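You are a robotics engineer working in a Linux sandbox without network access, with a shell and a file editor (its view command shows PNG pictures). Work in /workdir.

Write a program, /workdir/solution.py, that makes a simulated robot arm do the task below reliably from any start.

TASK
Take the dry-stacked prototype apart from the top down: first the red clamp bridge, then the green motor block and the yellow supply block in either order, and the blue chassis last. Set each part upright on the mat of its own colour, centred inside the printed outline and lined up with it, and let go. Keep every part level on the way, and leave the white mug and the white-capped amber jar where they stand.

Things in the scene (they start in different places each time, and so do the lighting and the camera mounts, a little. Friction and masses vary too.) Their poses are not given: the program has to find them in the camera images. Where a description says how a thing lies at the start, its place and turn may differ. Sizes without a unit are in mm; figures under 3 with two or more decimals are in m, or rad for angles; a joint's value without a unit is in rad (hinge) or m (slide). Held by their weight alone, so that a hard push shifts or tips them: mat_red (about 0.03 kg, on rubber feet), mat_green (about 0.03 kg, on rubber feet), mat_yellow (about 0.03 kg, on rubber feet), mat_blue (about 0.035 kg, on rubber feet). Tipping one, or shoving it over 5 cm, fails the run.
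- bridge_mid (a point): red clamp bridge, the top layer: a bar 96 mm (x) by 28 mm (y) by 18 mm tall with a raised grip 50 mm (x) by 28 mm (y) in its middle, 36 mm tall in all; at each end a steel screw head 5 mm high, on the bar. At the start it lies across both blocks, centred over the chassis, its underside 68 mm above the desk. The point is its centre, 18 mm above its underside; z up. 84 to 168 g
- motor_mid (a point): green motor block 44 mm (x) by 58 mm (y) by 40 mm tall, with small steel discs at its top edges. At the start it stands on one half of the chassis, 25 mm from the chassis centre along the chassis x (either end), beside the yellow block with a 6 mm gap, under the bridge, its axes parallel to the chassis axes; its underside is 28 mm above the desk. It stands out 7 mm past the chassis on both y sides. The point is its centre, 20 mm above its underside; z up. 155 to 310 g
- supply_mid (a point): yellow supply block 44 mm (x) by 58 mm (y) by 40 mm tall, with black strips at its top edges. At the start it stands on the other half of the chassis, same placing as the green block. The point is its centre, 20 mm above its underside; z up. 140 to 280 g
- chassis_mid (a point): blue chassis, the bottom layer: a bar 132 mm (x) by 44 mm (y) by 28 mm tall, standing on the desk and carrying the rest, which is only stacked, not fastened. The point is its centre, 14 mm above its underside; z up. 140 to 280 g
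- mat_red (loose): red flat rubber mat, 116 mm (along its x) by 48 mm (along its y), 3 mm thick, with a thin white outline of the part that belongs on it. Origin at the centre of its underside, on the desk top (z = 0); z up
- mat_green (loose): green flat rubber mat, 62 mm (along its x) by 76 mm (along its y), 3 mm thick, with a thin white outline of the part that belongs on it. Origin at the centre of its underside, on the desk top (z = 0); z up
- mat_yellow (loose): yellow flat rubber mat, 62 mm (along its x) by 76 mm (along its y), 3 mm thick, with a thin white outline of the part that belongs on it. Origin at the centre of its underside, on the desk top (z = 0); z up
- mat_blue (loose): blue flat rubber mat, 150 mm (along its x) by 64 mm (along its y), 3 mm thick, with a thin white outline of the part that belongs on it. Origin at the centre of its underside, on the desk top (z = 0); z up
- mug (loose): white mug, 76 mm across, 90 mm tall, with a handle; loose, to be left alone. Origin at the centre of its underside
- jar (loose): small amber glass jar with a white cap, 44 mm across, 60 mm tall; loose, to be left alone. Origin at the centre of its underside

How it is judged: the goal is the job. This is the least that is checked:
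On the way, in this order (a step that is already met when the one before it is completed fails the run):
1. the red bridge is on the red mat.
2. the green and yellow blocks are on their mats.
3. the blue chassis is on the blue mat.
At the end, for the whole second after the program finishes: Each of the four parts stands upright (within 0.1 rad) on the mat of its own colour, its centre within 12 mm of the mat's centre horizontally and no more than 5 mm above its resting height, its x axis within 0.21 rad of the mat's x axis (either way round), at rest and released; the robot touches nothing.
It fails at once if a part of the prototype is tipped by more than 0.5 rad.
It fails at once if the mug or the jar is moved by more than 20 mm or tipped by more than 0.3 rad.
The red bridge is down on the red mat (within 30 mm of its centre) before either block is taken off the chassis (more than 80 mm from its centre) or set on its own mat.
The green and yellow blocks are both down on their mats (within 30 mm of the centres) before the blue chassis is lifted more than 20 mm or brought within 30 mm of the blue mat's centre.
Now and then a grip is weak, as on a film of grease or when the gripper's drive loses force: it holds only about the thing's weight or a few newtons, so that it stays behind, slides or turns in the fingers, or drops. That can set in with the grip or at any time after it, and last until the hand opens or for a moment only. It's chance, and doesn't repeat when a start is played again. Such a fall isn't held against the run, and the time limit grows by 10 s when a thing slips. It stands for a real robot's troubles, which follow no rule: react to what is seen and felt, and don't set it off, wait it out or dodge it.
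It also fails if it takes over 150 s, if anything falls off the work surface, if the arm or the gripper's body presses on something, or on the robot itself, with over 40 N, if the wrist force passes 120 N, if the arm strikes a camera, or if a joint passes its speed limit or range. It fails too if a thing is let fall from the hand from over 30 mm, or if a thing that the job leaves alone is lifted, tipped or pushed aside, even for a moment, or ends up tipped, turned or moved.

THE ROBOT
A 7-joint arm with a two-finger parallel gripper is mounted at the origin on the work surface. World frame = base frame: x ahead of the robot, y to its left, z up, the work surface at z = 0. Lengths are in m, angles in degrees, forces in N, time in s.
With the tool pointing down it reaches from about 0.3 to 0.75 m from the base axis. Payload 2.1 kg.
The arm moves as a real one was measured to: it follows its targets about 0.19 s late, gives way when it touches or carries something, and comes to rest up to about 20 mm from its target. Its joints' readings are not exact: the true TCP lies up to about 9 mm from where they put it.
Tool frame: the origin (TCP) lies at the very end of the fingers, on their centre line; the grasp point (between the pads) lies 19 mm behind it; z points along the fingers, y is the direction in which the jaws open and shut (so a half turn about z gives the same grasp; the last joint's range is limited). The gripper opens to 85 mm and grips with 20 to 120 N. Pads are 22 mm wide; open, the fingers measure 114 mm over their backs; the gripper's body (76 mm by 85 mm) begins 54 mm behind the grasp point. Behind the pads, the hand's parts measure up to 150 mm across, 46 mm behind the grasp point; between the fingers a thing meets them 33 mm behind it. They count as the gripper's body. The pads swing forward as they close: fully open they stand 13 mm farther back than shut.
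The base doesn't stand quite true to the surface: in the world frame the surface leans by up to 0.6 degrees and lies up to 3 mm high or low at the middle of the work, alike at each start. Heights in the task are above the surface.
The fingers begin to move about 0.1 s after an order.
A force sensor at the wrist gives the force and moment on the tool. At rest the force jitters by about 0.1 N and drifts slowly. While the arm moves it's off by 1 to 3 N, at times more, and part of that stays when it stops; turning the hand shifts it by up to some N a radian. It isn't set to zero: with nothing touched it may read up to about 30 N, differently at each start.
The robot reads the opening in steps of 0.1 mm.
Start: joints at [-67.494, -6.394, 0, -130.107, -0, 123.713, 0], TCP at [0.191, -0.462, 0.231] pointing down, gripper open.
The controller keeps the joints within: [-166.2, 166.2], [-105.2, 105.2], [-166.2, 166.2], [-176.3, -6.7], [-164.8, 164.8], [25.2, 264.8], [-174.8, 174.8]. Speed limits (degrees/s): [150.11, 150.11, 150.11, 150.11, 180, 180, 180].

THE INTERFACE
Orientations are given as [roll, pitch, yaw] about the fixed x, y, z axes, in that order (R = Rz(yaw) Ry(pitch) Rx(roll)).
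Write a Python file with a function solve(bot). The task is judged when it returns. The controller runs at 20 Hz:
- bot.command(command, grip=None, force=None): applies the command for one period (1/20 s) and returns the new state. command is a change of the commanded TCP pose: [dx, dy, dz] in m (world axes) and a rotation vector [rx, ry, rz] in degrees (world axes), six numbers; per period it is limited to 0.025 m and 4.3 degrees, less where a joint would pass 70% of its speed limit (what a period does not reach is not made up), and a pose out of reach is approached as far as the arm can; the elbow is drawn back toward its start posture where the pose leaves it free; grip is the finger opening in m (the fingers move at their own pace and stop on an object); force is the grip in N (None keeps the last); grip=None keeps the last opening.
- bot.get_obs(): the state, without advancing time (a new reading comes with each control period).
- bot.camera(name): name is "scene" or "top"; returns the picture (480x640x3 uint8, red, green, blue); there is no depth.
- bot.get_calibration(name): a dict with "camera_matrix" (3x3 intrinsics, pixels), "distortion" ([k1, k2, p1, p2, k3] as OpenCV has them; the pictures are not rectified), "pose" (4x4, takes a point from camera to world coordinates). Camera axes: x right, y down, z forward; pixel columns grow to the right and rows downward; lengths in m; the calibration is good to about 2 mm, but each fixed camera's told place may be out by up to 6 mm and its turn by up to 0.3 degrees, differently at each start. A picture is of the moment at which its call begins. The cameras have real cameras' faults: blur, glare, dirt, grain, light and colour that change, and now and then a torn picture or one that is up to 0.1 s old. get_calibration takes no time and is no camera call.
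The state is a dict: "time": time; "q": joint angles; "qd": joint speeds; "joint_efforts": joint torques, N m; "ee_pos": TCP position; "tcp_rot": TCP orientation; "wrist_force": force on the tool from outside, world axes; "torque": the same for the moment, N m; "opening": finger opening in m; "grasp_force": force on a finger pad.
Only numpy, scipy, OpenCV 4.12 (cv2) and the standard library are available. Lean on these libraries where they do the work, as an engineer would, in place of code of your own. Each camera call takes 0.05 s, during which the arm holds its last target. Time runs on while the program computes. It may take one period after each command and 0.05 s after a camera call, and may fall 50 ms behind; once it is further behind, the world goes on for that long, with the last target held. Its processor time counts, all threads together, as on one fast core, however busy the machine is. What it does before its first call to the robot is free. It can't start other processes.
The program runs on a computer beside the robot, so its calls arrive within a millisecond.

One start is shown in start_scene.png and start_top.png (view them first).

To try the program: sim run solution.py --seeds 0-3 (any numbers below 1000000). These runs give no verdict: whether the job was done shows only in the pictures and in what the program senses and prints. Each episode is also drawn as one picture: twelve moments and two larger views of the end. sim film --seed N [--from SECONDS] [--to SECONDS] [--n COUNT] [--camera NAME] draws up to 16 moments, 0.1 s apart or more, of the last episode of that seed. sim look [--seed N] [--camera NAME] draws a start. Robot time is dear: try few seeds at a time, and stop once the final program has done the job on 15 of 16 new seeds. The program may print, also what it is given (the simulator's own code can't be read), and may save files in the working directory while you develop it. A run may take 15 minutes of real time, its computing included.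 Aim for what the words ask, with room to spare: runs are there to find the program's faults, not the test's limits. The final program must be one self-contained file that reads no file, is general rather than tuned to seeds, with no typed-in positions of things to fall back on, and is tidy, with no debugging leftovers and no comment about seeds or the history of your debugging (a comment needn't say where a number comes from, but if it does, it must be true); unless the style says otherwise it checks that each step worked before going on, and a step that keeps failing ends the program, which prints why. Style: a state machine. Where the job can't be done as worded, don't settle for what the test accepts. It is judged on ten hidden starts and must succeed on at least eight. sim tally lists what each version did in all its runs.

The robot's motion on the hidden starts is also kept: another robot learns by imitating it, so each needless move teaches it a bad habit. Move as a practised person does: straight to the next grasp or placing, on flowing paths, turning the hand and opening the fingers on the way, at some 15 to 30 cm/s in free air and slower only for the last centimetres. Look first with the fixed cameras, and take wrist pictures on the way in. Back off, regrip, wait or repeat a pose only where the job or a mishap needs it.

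View /workdir/start_scene.png

View /workdir/start_top.png

```bash
cd /workdir; ls -la; sim --help; sim run --help; sim look --help; sim film --help; nproc; python3 -c "import cv2,scipy,numpy;print(cv2.__version__,scipy.__version__,numpy.__version__)"
```

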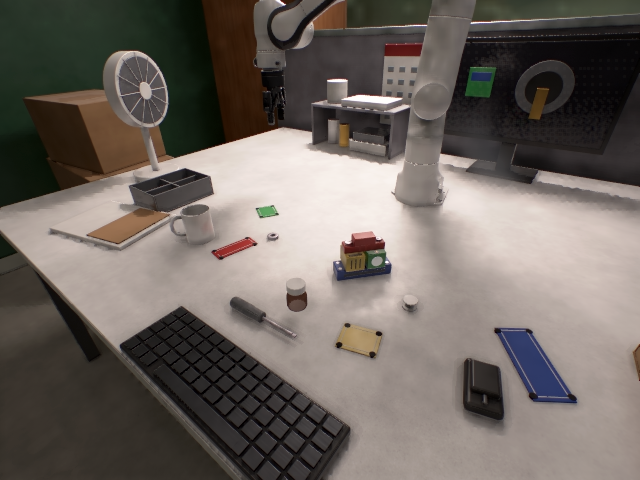

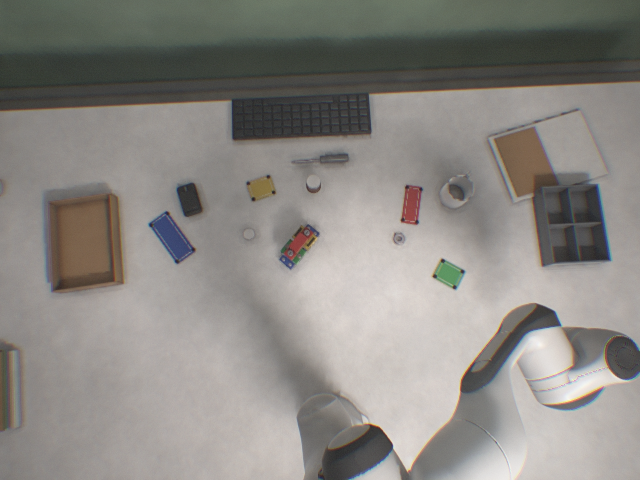

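```text
total 736
drwxr-xr-x  3 agent agent   4096 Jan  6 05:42 .
drwxr-xr-x 23 root  root    4096 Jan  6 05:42 ..
drwxr-xr-x  2 agent agent   4096 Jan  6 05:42 pics
-rw-r--r--  1 agent agent 340111 Jan  1  1970 start_scene.png
-rw-r--r--  1 agent agent 394758 Jan  1  1970 start_top.png
usage: sim [-h] {run,look,film,tally} ...

positional arguments:
  {run,look,film,tally}

options:
  -h, --help            show this help message and exit
usage: sim run [-h] [--seeds SEEDS] [--film] program

positional arguments:
  program

options:
  -h, --help     show this help message and exit
  --seeds SEEDS
  --film
usage: sim look [-h] [--seed SEED] [--camera CAMERA]

options:
  -h, --help       show this help message and exit
  --seed SEED
  --camera CAMERA
usage: sim film [-h] [--seed SEED] [--from START] [--to STOP] [--n N]
                [--camera CAMERA]

options:
  -h, --help       show this help message and exit
  --seed SEED
  --from START
  --to STOP
  --n N
  --camera CAMERA
4
4.12.0 1.16.1 2.3.5
```

```bash
cd /workdir; mkdir -p data; cat > grab.py <<'E'
import numpy as np, pickle, os, time
def solve(bot):
    d={n:[bot.camera(n) for _ in range(5)] for n in ("top","scene")}
    d['cal']={n:bot.get_calibration(n) for n in ("top","scene")}
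    d['obs']=bot.get_obs()
    k=int(abs(np.array(d['cal']['top']['pose'])).sum()*1e7)%1000000
    pickle.dump(d,open(f'/workdir/data/g{k}.pkl','wb'))
    print(k)
    np.set_printoptions(precision=4,suppress=True)
    print(d['cal'],d['obs'])
E
time sim run grab.py --seeds 0-11 | cut -c1-1500; ls data pics
```

```text
seed 0: ran (1.8 s)
  peaks (forces smoothed over 0.04 s; joint_speed as a share of its limit): {'wrist_N': 0.03, 'joint_speed': 0.0}
  printed:
    588953
    {'top': {'camera_matrix': array([[489.59,   0.  , 316.41],
           [  0.  , 489.59, 217.19],
           [  0.  ,   0.  ,   1.  ]]), 'distortion': array([0., 0., 0., 0., 0.]), 'pose': array([[-0.0073, -0.9822,  0.1878,  0.2989],
           [-1.    ,  0.0069, -0.0025,  0.0049],
           [ 0.0011, -0.1878, -0.9822,  1.3973],
           [ 0.    ,  0.    ,  0.    ,  1.    ]])}, 'scene': {'camera_matrix': array([[328.8,   0. , 319.5],
           [  0. , 328.8, 239.5],
           [  0. ,   0. ,   1. ]]), 'distortion': array([-0.0076,  0.0103,  0.    ,  0.    ,  0.    ]), 'pose': array([[-0.6033,  0.4311, -0.671 ,  1.0403],
           [ 0.7974,  0.3406, -0.4982,  0.389 ],
           [ 0.0138, -0.8356, -0.5492,  0.4799],
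           [ 0.    ,  0.    ,  0.    ,  1.    ]])}} {'time': 0.5, 'q': array([ -67.4949,   -6.0049,    0.0014, -130.0676,   -0.0006,  123.7176,
              0.001 ]), 'qd': array([-0.0382, -0.1206,  0.0003,  0.0074,  0.0121,  0.131 ,  0.2005]), 'joint_efforts': array([  0.2146, -27.7669,   0.1256,  23.4193,   0.6704,   2.5584,
            -0.0652]), 'ee_pos': array([ 0.1912, -0.4616,  0.2282]), 'tcp_rot': array([179.9993,   0.3451, -67.4941]), 'wrist_force': array([  3.3469,   6.368 , -10.7509]), 'torque': array([ 0.191 , -0.0055,  0.0773]), 'grasp_force': 0.0, 'opening': 0.08537600000000001}
seed 1: ran (1.8 s)
  peaks (forces smoothed over 0.04 s; joint_speed as a share of its limit): {'wrist_N': 0.03, 'joint_speed': 0.0}
  printed:
    526183
    {'top': {'camera_matrix': array([[489.59,   0.  , 316.41],
           [  0.  , 489.59, 217.19],
           [  0.  ,   0.  ,   1.  ]]), 'distortion': array([0., 0., 0., 0., 0.]), 'pose': array([[-0.0383, -0.9802,  0.1944,  0.2816],
           [-0.9992,  0.0393,  0.0014,  0.0155],
           [-0.009 , -0.1942, -0.9809,  1.4185],
           [ 0.    ,  0.    ,  0.    ,  1.    ]])}, 'scene': {'camera_matrix': array([[328.8,   0. , 319.5],
           [  0. , 328.8, 239.5],
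           [  0. ,   0. ,   1. ]]), 'distortion': array([-0.0076,  0.0103,  0.    ,  0.    ,  0.    ]), 'pose': array([[-0.5675,  0.4287, -0.703 ,  1.0428],
           [ 0.8233,  0.3083, -0.4767,  0.3676],
           [ 0.0124, -0.8493, -0.5278,  0.4415],
           [ 0.    ,  0.    ,  0.    ,  1.    ]])}} {'time': 0.5, 'q': array([ -67.495 ,   -6.0038,   -0.0006, -130.0657,   -0.0005,  123.7192,
             -0.0027]), 'qd': array([-0.0409,  0.1891, -0.052 , -0.0214, -0.0125,  0.0816, -0.0075]), 'joint_efforts': array([  0.2177, -27.7638,   0.122 ,  23.4301,   0.6637,   2.5588,
            -0.0663]), 'ee_pos': array([ 0.1912, -0.4616,  0.2282]), 'tcp_rot': array([179.9997,   0.3427, -67.4925]), 'wrist_force': array([ 1.0096, -6.1769, -2.6552]), 'torque': array([0.0054, 0.0032, 0.0048]), 'grasp_force': 0.0, 'opening': 0.08537600000000001}
seed 2: ran (1.8 s)
  peaks (forces smoothed over 0.04 s; joint_speed as a share of its limit): {'wrist_N': 0.03, 'joint_speed': 0.0}
  printed:
    721587
    {'top': {'camera_matrix': array([[489.59,   0.  , 316.41],
           [  0.  , 489.59, 217.19],
           [  0.  ,   0.  ,   1.  ]]), 'distortion': array([0., 0., 0., 0., 0.]), 'pose': array([[ 0.0146, -0.9814,  0.1913,  0.2931],
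           [-0.9996, -0.0189, -0.0209,  0.0325],
           [ 0.0241, -0.1909, -0.9813,  1.4237],
           [ 0.    ,  0.    ,  0.    ,  1.    ]])}, 'scene': {'camera_matrix': array([[328.8,   0. , 319.5],
           [  0. , 328.8, 239.5],
           [  0. ,   0. ,   1. ]]), 'distortion': array([-0.0076,  0.0103,  0.    ,  0.    ,  0.    ]), 'pose': array([[-0.605 ,  0.4314, -0.6692,  1.0595],
           [ 0.7961,  0.3113, -0.519 ,  0.3951],
           [-0.0155, -0.8467, -0.5318,  0.4655],
           [ 0.    ,  0.    ,  0.    ,  1.    ]])}} {'time': 0.5, 'q': array([ -67.4952,   -6.0033,    0.0004, -130.0669,   -0.0008,  123.7181,
              0.0007]), 'qd': array([-0.1212,  0.0922,  0.0667,  0.0529, -0.0549,  0.057 ,  0.0447]), 'joint_efforts': array([  0.2052, -27.7699,   0.128 ,  23.4292,   0.6559,   2.558 ,
            -0.0737]), 'ee_pos': array([ 0.1912, -0.4616,  0.2282]), 'tcp_rot': array([179.9993,   0.3454, -67.4951]), 'wrist_force': array([-0.3377, -2.331 , -9.2956]), 'torque': array([ 0.0484, -0.1392,  0.0422]), 'grasp_force': 0.0, 'opening': 0.08537600000000001}
seed 3: ran (1.8 s)
  peaks (forces smoothed over 0.04 s; joint_speed as a share of its limit): {'wrist_N': 0.03, 'joint_speed': 0.0}
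  printed:
    65885
    {'top': {'camera_matrix': array([[489.59,   0.  , 316.41],
           [  0.  , 489.59, 217.19],
           [  0.  ,   0.  ,   1.  ]]), 'distortion': array([0., 0., 0., 0., 0.]), 'pose': array([[ 0.023 , -0.986 ,  0.1653,  0.3061],
           [-0.9997, -0.022 ,  0.0082,  0.0157],
           [-0.0044, -0.1654, -0.9862,  1.4245],
           [ 0.    ,  0.    ,  0.    ,  1.    ]])}, 'scene': {'camera_matrix': array([[328.8,   0. , 319.5],
           [  0. , 328.8, 239.5],
           [  0. ,   0. ,   1. ]]), 'distortion': array([-0.0076,  0.0103,  0.    ,  0.    ,  0.    ]), 'pose': array([[-0.5933,  0.4351, -0.6773,  1.0587],
           [ 0.805 ,  0.3187, -0.5004,  0.3797],
           [-0.0019, -0.8421, -0.5394,  0.4667],
           [ 0.    ,  0.    ,  0.    ,  1.    ]])}} {'time': 0.5, 'q': array([ -67.4952,   -6.0058,   -0.0001, -130.0677,    0.0001,  123.7186,
              0.0002]), 'qd': array([ 0.0746, -0.044 ,  0.0156,  0.0209,  0.0518,  0.0075, -0.0157]), 'joint_efforts': array([  0.2182, -27.7634,   0.1215,  23.4245,   0.6617,   2.5661,
            -0.0629]), 'ee_pos': array([ 0.1912, -0.4616,  0.2282]), 'tcp_rot': array([-179.9999,    0.3433,  -67.4955]), 'wrist_force': array([ 2.9897, -0.0063,  0.2602]), 'torque': array([ 0.0086, -0.0315,  0.0102]), 'grasp_force': 0.0, 'opening': 0.08537600000000001}
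seed 4: ran (1.8 s)
  peaks (forces smoothed over 0.04 s; joint_speed as a share of its limit): {'wrist_N': 0.03, 'joint_speed': 0.0}
  printed:
    283587
    {'top': {'camera_matrix': array([[489.59,   0.  , 316.41],
           [  0.  , 489.59, 217.19],
           [  0.  ,   0.  ,   1.  ]]), 'distortion': array([0., 0., 0., 0., 0.]), 'pose': array([[ 0.0804, -0.9775,  0.1952,  0.2827],
           [-0.9968, -0.0794,  0.013 ,  0.0024],
           [ 0.0028, -0.1956, -0.9807,  1.4219],
           [ 0.    ,  0.    ,  0.    ,  1.    ]])}, 'scene': {'camera_matrix': array([[328.8,   0. , 319.5],
           [  0. , 328.8, 239.5],
           [  0. ,   0. ,   1. ]]), 'distortion': array([-0.0076,  0.0103,  0.    ,  0.    ,  0.    ]), 'pose': array([[-0.5758,  0.4224, -0.7   ,  1.0563],
           [ 0.8176,  0.2956, -0.4941,  0.4048],
           [-0.0018, -0.8569, -0.5156,  0.4664],
           [ 0.    ,  0.    ,  0.    ,  1.    ]])}} {'time': 0.5, 'q': array([ -67.494 ,   -6.0041,    0.0017, -130.0676,    0.0002,  123.7189,
              0.0003]), 'qd': array([-0.0418, -0.0026, -0.0339,  0.0191,  0.1152, -0.0145,  0.064 ]), 'joint_efforts': array([  0.2264, -27.7727,   0.1249,  23.4259,   0.6599,   2.5565,
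            -0.0635]), 'ee_pos': array([ 0.1913, -0.4616,  0.2282]), 'tcp_rot': array([-180.    ,    0.3445,  -67.4928]), 'wrist_force': array([-7.5954, -0.6331, -2.1364]), 'torque': array([-0.0421,  0.2214,  0.0673]), 'grasp_force': 0.0, 'opening': 0.08537600000000001}
seed 5: ran (1.8 s)
  peaks (forces smoothed over 0.04 s; joint_speed as a share of its limit): {'wrist_N': 0.03, 'joint_speed': 0.0}
  printed:
    215147
    {'top': {'camera_matrix': array([[489.59,   0.  , 316.41],
           [  0.  , 489.59, 217.19],
           [  0.  ,   0.  ,   1.  ]]), 'distortion': array([0., 0., 0., 0., 0.]), 'pose': array([[-0.0159, -0.9827,  0.1845,  0.2915],
           [-0.9998,  0.0131, -0.0163,  0.0274],
           [ 0.0136, -0.1847, -0.9827,  1.4095],
           [ 0.    ,  0.    ,  0.    ,  1.    ]])}, 'scene': {'camera_matrix': array([[328.8,   0. , 319.5],
           [  0. , 328.8, 239.5],
           [  0. ,   0. ,   1. ]]), 'distortion': array([-0.0076,  0.0103,  0.    ,  0.    ,  0.    ]), 'pose': array([[-0.6165,  0.4052, -0.6751,  1.0465],
           [ 0.787 ,  0.3448, -0.5117,  0.3768],
           [ 0.0254, -0.8467, -0.5315,  0.4657],
           [ 0.    ,  0.    ,  0.    ,  1.    ]])}} {'time': 0.5, 'q': array([ -67.4935,   -6.0052,    0.0009, -130.0678,   -0.0002,  123.7186,
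             -0.001 ]), 'qd': array([-0.029 ,  0.162 , -0.0207, -0.0318,  0.0111, -0.0136,  0.1294]), 'joint_efforts': array([  0.217 , -27.7633,   0.1213,  23.4258,   0.6661,   2.565 ,
            -0.0735]), 'ee_pos': array([ 0.1913, -0.4616,  0.2282]), 'tcp_rot': array([179.9997,   0.344 , -67.4915]), 'wrist_force': array([ 1.4477, -7.4825, -1.4786]), 'torque': array([-0.5106, -0.0639, -0.217 ]), 'grasp_force': 0.0, 'opening': 0.08537600000000001}
seed 6: ran (1.8 s)
  peaks (forces smoothed over 0.04 s; joint_speed as a share of its limit): {'wrist_N': 0.03, 'joint_speed': 0.0}
  printed:
    809844
    {'top': {'camera_matrix': array([[489.59,   0.  , 316.41],
           [  0.  , 489.59, 217.19],
           [  0.  ,   0.  ,   1.  ]]), 'distortion': array([0., 0., 0., 0., 0.]), 'pose': array([[ 0.0126, -0.9846,  0.1745,  0.3187],
           [-0.9999, -0.0131, -0.0016,  0.0014],
           [ 0.0039, -0.1745, -0.9846,  1.4116],
           [ 0.    ,  0.    ,  0.    ,  1.    ]])}, 'scene': {'camera_matrix': array([[328.8,   0. , 319.5],
           [  0. , 328.8, 239.5],
           [  0. ,   0. ,   1. ]]), 'distortion': array([-0.0076,  0.0103,  0.    ,  0.    ,  0.    ]), 'pose': array([[-0.5849,  0.4394, -0.6818,  1.0419],
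           [ 0.8111,  0.3235, -0.4873,  0.3832],
           [ 0.0064, -0.838 , -0.5456,  0.4724],
           [ 0.    ,  0.    ,  0.    ,  1.    ]])}} {'time': 0.5, 'q': array([ -67.496 ,   -6.0042,   -0.0015, -130.0687,    0.0003,  123.7189,
             -0.0008]), 'qd': array([-0.0703,  0.0531, -0.1255, -0.0715, -0.0857,  0.0455,  0.0398]), 'joint_efforts': array([  0.2206, -27.7656,   0.1248,  23.4246,   0.6754,   2.5599,
            -0.063 ]), 'ee_pos': array([ 0.1912, -0.4616,  0.2282]), 'tcp_rot': array([-179.9996,    0.3456,  -67.497 ]), 'wrist_force': array([-3.323 ,  8.5059,  1.0246]), 'torque': array([ 0.258 ,  0.1301, -0.2552]), 'grasp_force': 0.0, 'opening': 0.08537600000000001}
seed 7: ran (1.8 s)
  peaks (forces smoothed over 0.04 s; joint_speed as a share of its limit): {'wrist_N': 0.03, 'joint_speed': 0.0}
  printed:
    558365
    {'top': {'camera_matrix': array([[489.59,   0.  , 316.41],
           [  0.  , 489.59, 217.19],
           [  0.  ,   0.  ,   1.  ]]), 'distortion': array([0., 0., 0., 0., 0.]), 'pose': array([[ 0.1008, -0.9748,  0.1989,  0.2782],
           [-0.9949, -0.1   ,  0.0144,  0.0061],
           [ 0.0058, -0.1994, -0.9799,  1.4025],
           [ 0.    ,  0.    ,  0.    ,  1.    ]])}, 'scene': {'camera_matrix': array([[328.8,   0. , 319.5],
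           [  0. , 328.8, 239.5],
           [  0. ,   0. ,   1. ]]), 'distortion': array([-0.0076,  0.0103,  0.    ,  0.    ,  0.    ]), 'pose': array([[-0.5969,  0.4255, -0.6802,  1.0342],
           [ 0.8021,  0.2998, -0.5164,  0.3718],
           [-0.0159, -0.8539, -0.5202,  0.4409],
           [ 0.    ,  0.    ,  0.    ,  1.    ]])}} {'time': 0.5, 'q': array([ -67.495 ,   -6.0029,   -0.0005, -130.068 ,   -0.002 ,  123.7163,
              0.0009]), 'qd': array([ 0.0176,  0.053 , -0.0315, -0.0573, -0.0358,  0.0451,  0.0126]), 'joint_efforts': array([  0.2207, -27.7603,   0.1136,  23.4224,   0.6677,   2.5699,
            -0.0733]), 'ee_pos': array([ 0.1912, -0.4616,  0.2282]), 'tcp_rot': array([179.9984,   0.3488, -67.4952]), 'wrist_force': array([ 1.6894, -5.9703,  0.63  ]), 'torque': array([-0.129 , -0.0462, -0.0618]), 'grasp_force': 0.0, 'opening': 0.08537600000000001}
seed 8: ran (1.8 s)
  peaks (forces smoothed over 0.04 s; joint_speed as a share of its limit): {'wrist_N': 0.03, 'joint_speed': 0.0}
  printed:
    645859
    {'top': {'camera_matrix': array([[489.59,   0.  , 316.41],
           [  0.  , 489.59, 217.19],
           [  0.  ,   0.  ,   1.  ]]), 'distortion': array([0., 0., 0., 0., 0.]), 'pose': array([[ 0.0228, -0.9844,  0.1742,  0.3135],
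           [-0.9994, -0.027 , -0.0213,  0.024 ],
           [ 0.0257, -0.1737, -0.9845,  1.4141],
           [ 0.    ,  0.    ,  0.    ,  1.    ]])}, 'scene': {'camera_matrix': array([[328.8,   0. , 319.5],
           [  0. , 328.8, 239.5],
           [  0. ,   0. ,   1. ]]), 'distortion': array([-0.0076,  0.0103,  0.    ,  0.    ,  0.    ]), 'pose': array([[-0.5772,  0.3928, -0.7159,  1.0733],
           [ 0.8165,  0.2655, -0.5126,  0.3882],
           [-0.0113, -0.8804, -0.474 ,  0.4402],
           [ 0.    ,  0.    ,  0.    ,  1.    ]])}} {'time': 0.5, 'q': array([ -67.4936,   -6.0044,   -0.0009, -130.0696,   -0.0017,  123.7178,
             -0.0003]), 'qd': array([ 0.0779,  0.0236,  0.0142,  0.0454, -0.1052,  0.077 ,  0.0608]), 'joint_efforts': array([  0.2229, -27.7615,   0.1223,  23.4207,   0.6666,   2.5654,
            -0.0624]), 'ee_pos': array([ 0.1912, -0.4616,  0.2282]), 'tcp_rot': array([179.9987,   0.3473, -67.4932]), 'wrist_force': array([-0.077 ,  0.3588,  5.325 ]), 'torque': array([ 0.0984, -0.0187,  0.0056]), 'grasp_force': 0.0, 'opening': 0.08537600000000001}
seed 9: ran (1.8 s)
  peaks (forces smoothed over 0.04 s; joint_speed as a share of its limit): {'wrist_N': 0.03, 'joint_speed': 0.0}
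  printed:
    765486
    {'top': {'camera_matrix': array([[489.59,   0.  , 316.41],
           [  0.  , 489.59, 217.19],
           [  0.  ,   0.  ,   1.  ]]), 'distortion': array([0., 0., 0., 0., 0.]), 'pose': array([[-0.0441, -0.9798,  0.1951,  0.292 ],
           [-0.999 ,  0.0441, -0.0044,  0.0148],
           [-0.0043, -0.1951, -0.9808,  1.4231],
           [ 0.    ,  0.    ,  0.    ,  1.    ]])}, 'scene': {'camera_matrix': array([[328.8,   0. , 319.5],
           [  0. , 328.8, 239.5],
           [  0. ,   0. ,   1. ]]), 'distortion': array([-0.0076,  0.0103,  0.    ,  0.    ,  0.    ]), 'pose': array([[-0.6089,  0.3995, -0.6853,  1.0476],
           [ 0.7932,  0.3169, -0.52  ,  0.396 ],
           [ 0.0095, -0.8602, -0.5098,  0.4525],
           [ 0.    ,  0.    ,  0.    ,  1.    ]])}} {'time': 0.5, 'q': array([ -67.4943,   -6.0031,    0.0006, -130.0679,   -0.0001,  123.7186,
             -0.0009]), 'qd': array([-0.0038, -0.0022,  0.0853, -0.0308, -0.0425,  0.0956,  0.1241]), 'joint_efforts': array([  0.2206, -27.7636,   0.121 ,  23.421 ,   0.6608,   2.5601,
            -0.0627]), 'ee_pos': array([ 0.1912, -0.4616,  0.2282]), 'tcp_rot': array([179.9999,   0.3462, -67.4928]), 'wrist_force': array([-3.3493, -2.3944, -4.6396]), 'torque': array([-0.0497,  0.018 ,  0.0456]), 'grasp_force': 0.0, 'opening': 0.08537600000000001}
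seed 10: ran (1.8 s)
  peaks (forces smoothed over 0.04 s; joint_speed as a share of its limit): {'wrist_N': 0.03, 'joint_speed': 0.0}
  printed:
    847
    {'top': {'camera_matrix': array([[489.59,   0.  , 316.41],
           [  0.  , 489.59, 217.19],
           [  0.  ,   0.  ,   1.  ]]), 'distortion': array([0., 0., 0., 0., 0.]), 'pose': array([[ 0.0241, -0.9877,  0.1544,  0.3185],
           [-0.9997, -0.0252, -0.0051,  0.0058],
           [ 0.0089, -0.1542, -0.988 ,  1.4285],
           [ 0.    ,  0.    ,  0.    ,  1.    ]])}, 'scene': {'camera_matrix': array([[328.8,   0. , 319.5],
           [  0. , 328.8, 239.5],
           [  0. ,   0. ,   1. ]]), 'distortion': array([-0.0076,  0.0103,  0.    ,  0.    ,  0.    ]), 'pose': array([[-0.6139,  0.434 , -0.6594,  1.0433],
           [ 0.7893,  0.3436, -0.5088,  0.3939],
           [ 0.0058, -0.8328, -0.5535,  0.4639],
           [ 0.    ,  0.    ,  0.    ,  1.    ]])}} {'time': 0.5, 'q': array([ -67.4934,   -6.0036,    0.0005, -130.0671,   -0.0015,  123.718 ,
              0.0005]), 'qd': array([-0.0059,  0.1041, -0.0715,  0.1051, -0.0417, -0.032 ,  0.129 ]), 'joint_efforts': array([  0.2246, -27.7654,   0.1138,  23.4232,   0.6722,   2.5588,
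            -0.0674]), 'ee_pos': array([ 0.1913, -0.4616,  0.2282]), 'tcp_rot': array([179.9987,   0.3455, -67.4925]), 'wrist_force': array([ 2.2504, 11.1436,  6.5429]), 'torque': array([-0.1585,  0.2718, -0.4014]), 'grasp_force': 0.0, 'opening': 0.08537600000000001}
seed 11: ran (1.8 s)
  peaks (forces smoothed over 0.04 s; joint_speed as a share of its limit): {'wrist_N': 0.03, 'joint_speed': 0.0}
  printed:
    13608
    {'top': {'camera_matrix': array([[489.59,   0.  , 316.41],
           [  0.  , 489.59, 217.19],
           [  0.  ,   0.  ,   1.  ]]), 'distortion': array([0., 0., 0., 0., 0.]), 'pose': array([[-0.006 , -0.9824,  0.1864,  0.2886],
           [-0.9999,  0.0083,  0.0116,  0.0074],
           [-0.0129, -0.1864, -0.9824,  1.429 ],
           [ 0.    ,  0.    ,  0.    ,  1.    ]])}, 'scene': {'camera_matrix': array([[328.8,   0. , 319.5],
           [  0. , 328.8, 239.5],
           [  0. ,   0. ,   1. ]]), 'distortion': array([-0.0076,  0.0103,  0.    ,  0.    ,  0.    ]), 'pose': array([[-0.6128,  0.414 , -0.6731,  1.0349],
           [ 0.7902,  0.3297, -0.5166,  0.4054],
           [ 0.0081, -0.8484, -0.5292,  0.4649],
           [ 0.    ,  0.    ,  0.    ,  1.    ]])}} {'time': 0.5, 'q': array([ -67.4942,   -6.0034,   -0.0007, -130.067 ,    0.001 ,  123.7184,
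              0.0006]), 'qd': array([ 0.0343, -0.0086, -0.0478, -0.0788, -0.013 , -0.0468, -0.0711]), 'joint_efforts': array([  0.21  , -27.7642,   0.1208,  23.4136,   0.6674,   2.5573,
            -0.0604]), 'ee_pos': array([ 0.1912, -0.4616,  0.2282]), 'tcp_rot': array([-179.9991,    0.3453,  -67.4961]), 'wrist_force': array([-4.9066,  3.1395, -3.9185]), 'torque': array([ 0.0181, -0.0014, -0.0179]), 'grasp_force': 0.0, 'opening': 0.08537600000000001}
12 run
data:
g13608.pkl
g215147.pkl
g283587.pkl
g526183.pkl
g558365.pkl
g588953.pkl
g645859.pkl
g65885.pkl
g721587.pkl
g765486.pkl
g809844.pkl
g847.pkl

pics:

real	0m23.919s
user	0m0.030s
sys	0m0.004s
```

```bash
cd /workdir; i=0; for k in 588953 526183 721587 65885 283587 215147 809844 558365 645859 765486 847 13608; do mv data/g$k.pkl data/s$i.pkl; i=$((i+1)); done
cat > mont.py <<'E'
import pickle,cv2,numpy as np
D=[pickle.load(open(f'data/s{i}.pkl','rb')) for i in range(12)]
for n,sl in (('top',np.s_[90:350,80:560]),('scene',np.s_[160:460,120:640])):
    im=[d[n][0][sl][...,::-1] for d in D]
    cv2.imwrite(f'm_{n}.png',np.vstack([np.hstack(im[r*3:r*3+3]) for r in range(4)]))
E
python3 mont.py
```

View /workdir/m_top.png

View /workdir/m_scene.png

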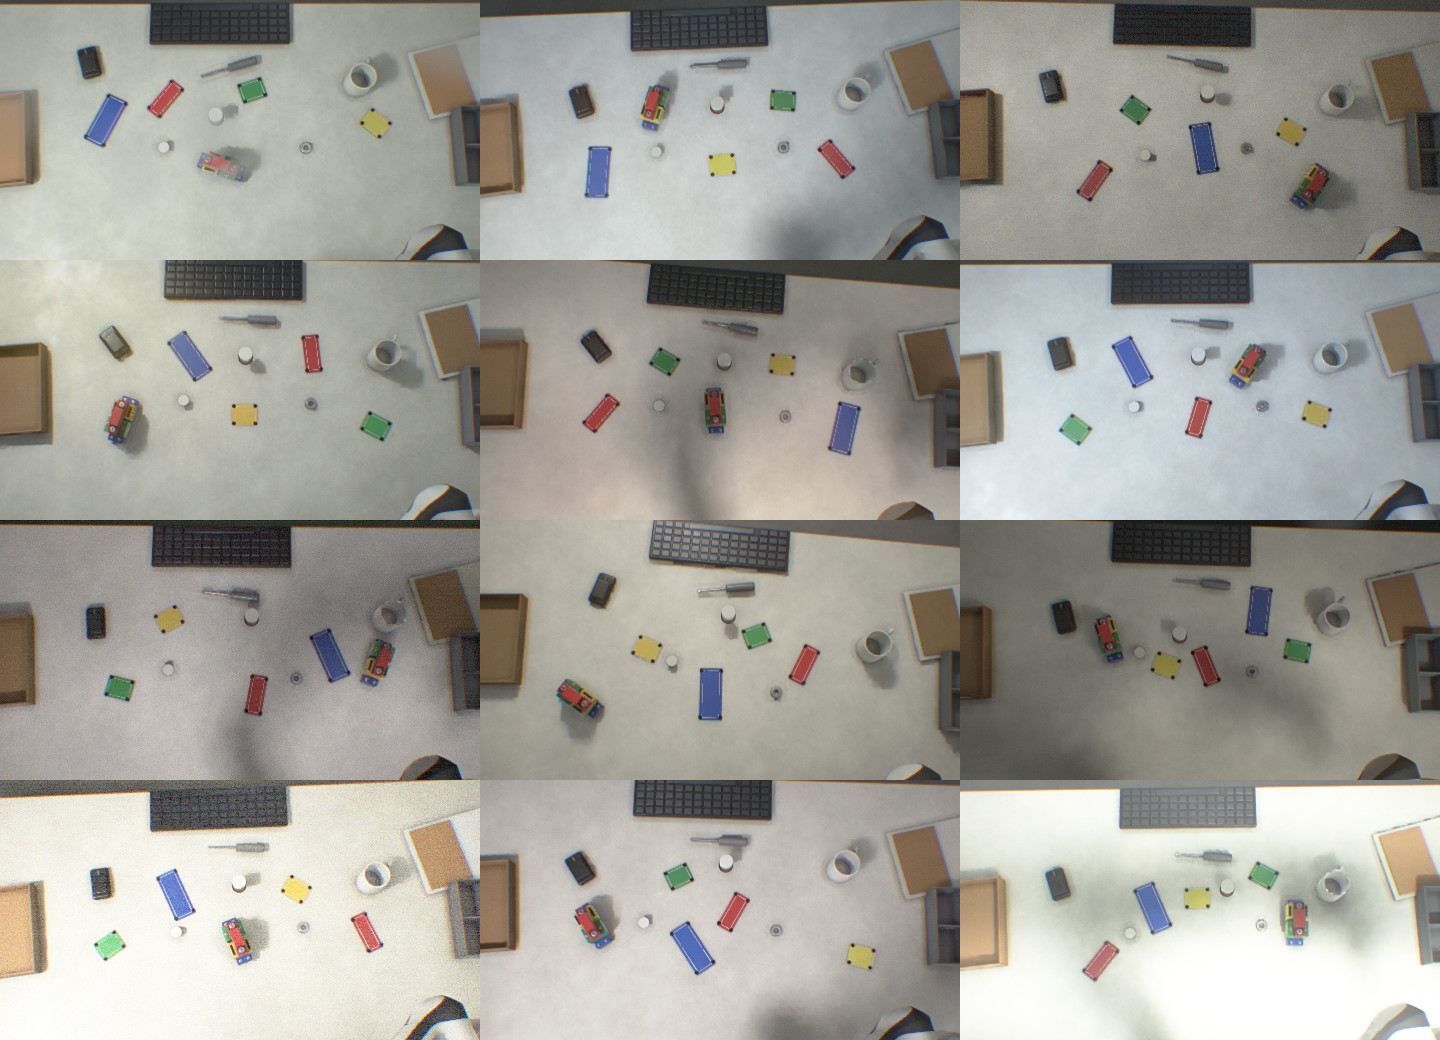

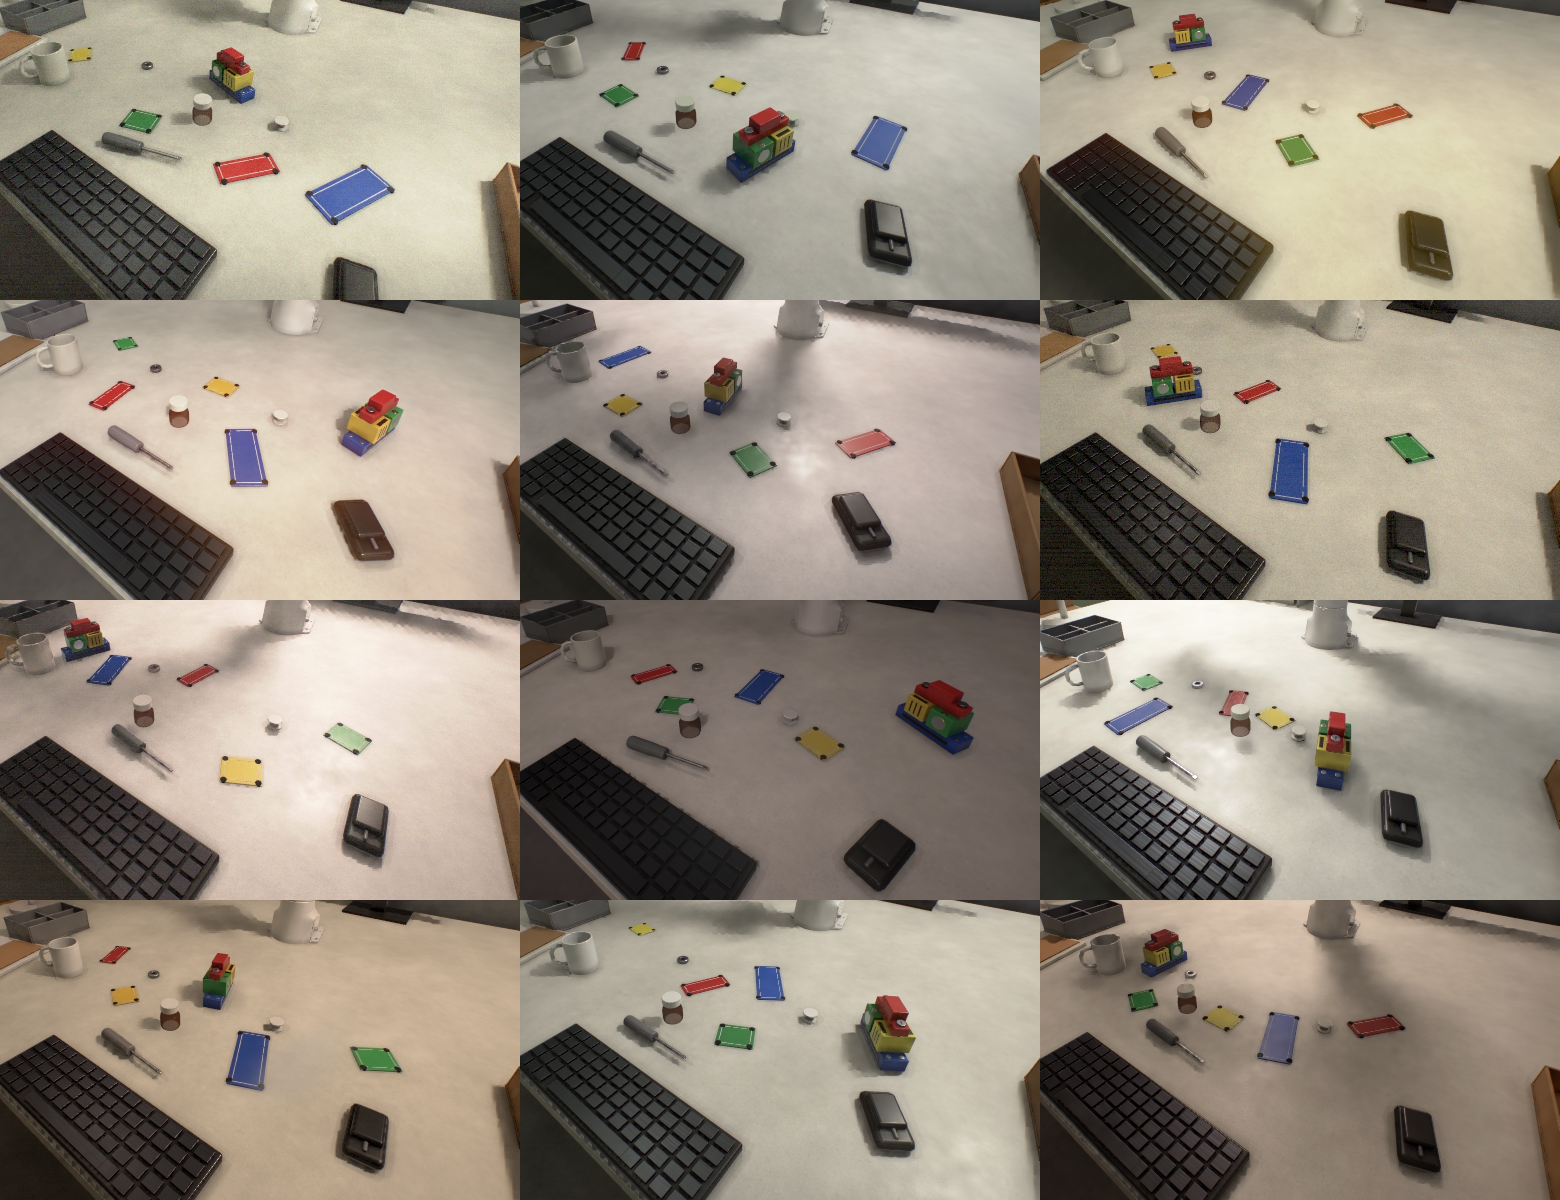

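```bash
cd /workdir; cat > mont.py <<'E'
import pickle,cv2,numpy as np
D=[pickle.load(open(f'data/s{i}.pkl','rb')) for i in range(12)]
T={0:(222,165),1:(175,105),3:(122,158),6:(378,142),8:(150,120),9:(238,160)}
S={0:(232,72),1:(242,142),3:(372,120),6:(85,42),8:(293,148),9:(220,80)}
rows=[]
for n,C,o,h in (('top',T,(80,90),32),('scene',S,(120,160),48)):
  r=[]
  for i,(x,y) in C.items():
    x+=o[0];y+=o[1]
    m=np.median(D[i][n],0).astype(np.uint8)
    r.append(cv2.resize(m[y-h:y+h,x-h:x+h,::-1],(384,384),interpolation=cv2.INTER_CUBIC))
  rows+= [np.hstack(r[:3]),np.hstack(r[3:])]
cv2.imwrite('m.png',np.vstack(rows))
for i in range(12): print(i,[ [im.mean((0,1)).round().tolist() for im in D[i][n][::2]] for n in ('top','scene')], [round(np.std(D[i][n][0].astype(float)-D[i][n][1]),1) for n in ('top','scene')])
E
python3 mont.py
```

View /workdir/m.png

```text
0 [[[142.0, 143.0, 136.0], [142.0, 143.0, 136.0], [142.0, 143.0, 136.0]], [[126.0, 122.0, 107.0], [134.0, 130.0, 115.0], [135.0, 131.0, 116.0]]] [np.float64(1.5), np.float64(19.3)]
1 [[[133.0, 137.0, 135.0], [133.0, 137.0, 135.0], [133.0, 137.0, 135.0]], [[104.0, 103.0, 94.0], [104.0, 103.0, 94.0], [110.0, 108.0, 99.0]]] [np.float64(1.6), np.float64(4.8)]
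2 [[[114.0, 113.0, 106.0], [115.0, 113.0, 106.0], [115.0, 114.0, 107.0]], [[126.0, 121.0, 102.0], [130.0, 125.0, 106.0], [126.0, 120.0, 101.0]]] [np.float64(6.4), np.float64(4.4)]
3 [[[134.0, 135.0, 127.0], [134.0, 135.0, 127.0], [134.0, 135.0, 127.0]], [[131.0, 122.0, 110.0], [132.0, 122.0, 110.0], [131.0, 121.0, 109.0]]] [np.float64(2.4), np.float64(4.5)]
4 [[[130.0, 124.0, 116.0], [131.0, 125.0, 117.0], [131.0, 125.0, 117.0]], [[109.0, 102.0, 95.0], [110.0, 103.0, 96.0], [112.0, 105.0, 98.0]]] [np.float64(6.0), np.float64(9.4)]
5 [[[143.0, 149.0, 153.0], [143.0, 149.0, 153.0], [143.0, 149.0, 153.0]], [[107.0, 101.0, 87.0], [112.0, 105.0, 90.0], [110.0, 104.0, 89.0]]] [np.float64(1.4), np.float64(7.9)]
6 [[[125.0, 122.0, 118.0], [124.0, 121.0, 117.0], [123.0, 121.0, 116.0]], [[132.0, 120.0, 110.0], [132.0, 120.0, 110.0], [132.0, 121.0, 110.0]]] [np.float64(8.2), np.float64(4.0)]
7 [[[133.0, 130.0, 121.0], [133.0, 129.0, 121.0], [133.0, 129.0, 121.0]], [[73.0, 65.0, 60.0], [75.0, 67.0, 61.0], [71.0, 64.0, 59.0]]] [np.float64(1.7), np.float64(1.3)]
8 [[[97.0, 97.0, 89.0], [97.0, 97.0, 89.0], [95.0, 95.0, 87.0]], [[127.0, 123.0, 115.0], [127.0, 123.0, 114.0], [127.0, 123.0, 115.0]]] [np.float64(7.3), np.float64(0.5)]
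9 [[[192.0, 188.0, 178.0], [192.0, 188.0, 178.0], [192.0, 188.0, 178.0]], [[119.0, 105.0, 90.0], [119.0, 105.0, 90.0], [114.0, 101.0, 86.0]]] [np.float64(10.5), np.float64(1.4)]
10 [[[151.0, 147.0, 143.0], [151.0, 147.0, 143.0], [151.0, 147.0, 143.0]], [[111.0, 107.0, 96.0], [113.0, 109.0, 98.0], [112.0, 108.0, 98.0]]] [np.float64(2.4), np.float64(1.5)]
11 [[[198.0, 199.0, 191.0], [195.0, 197.0, 188.0], [199.0, 201.0, 193.0]], [[95.0, 84.0, 73.0], [96.0, 85.0, 73.0], [94.0, 83.0, 72.0]]] [np.float64(21.1), np.float64(0.5)]
```

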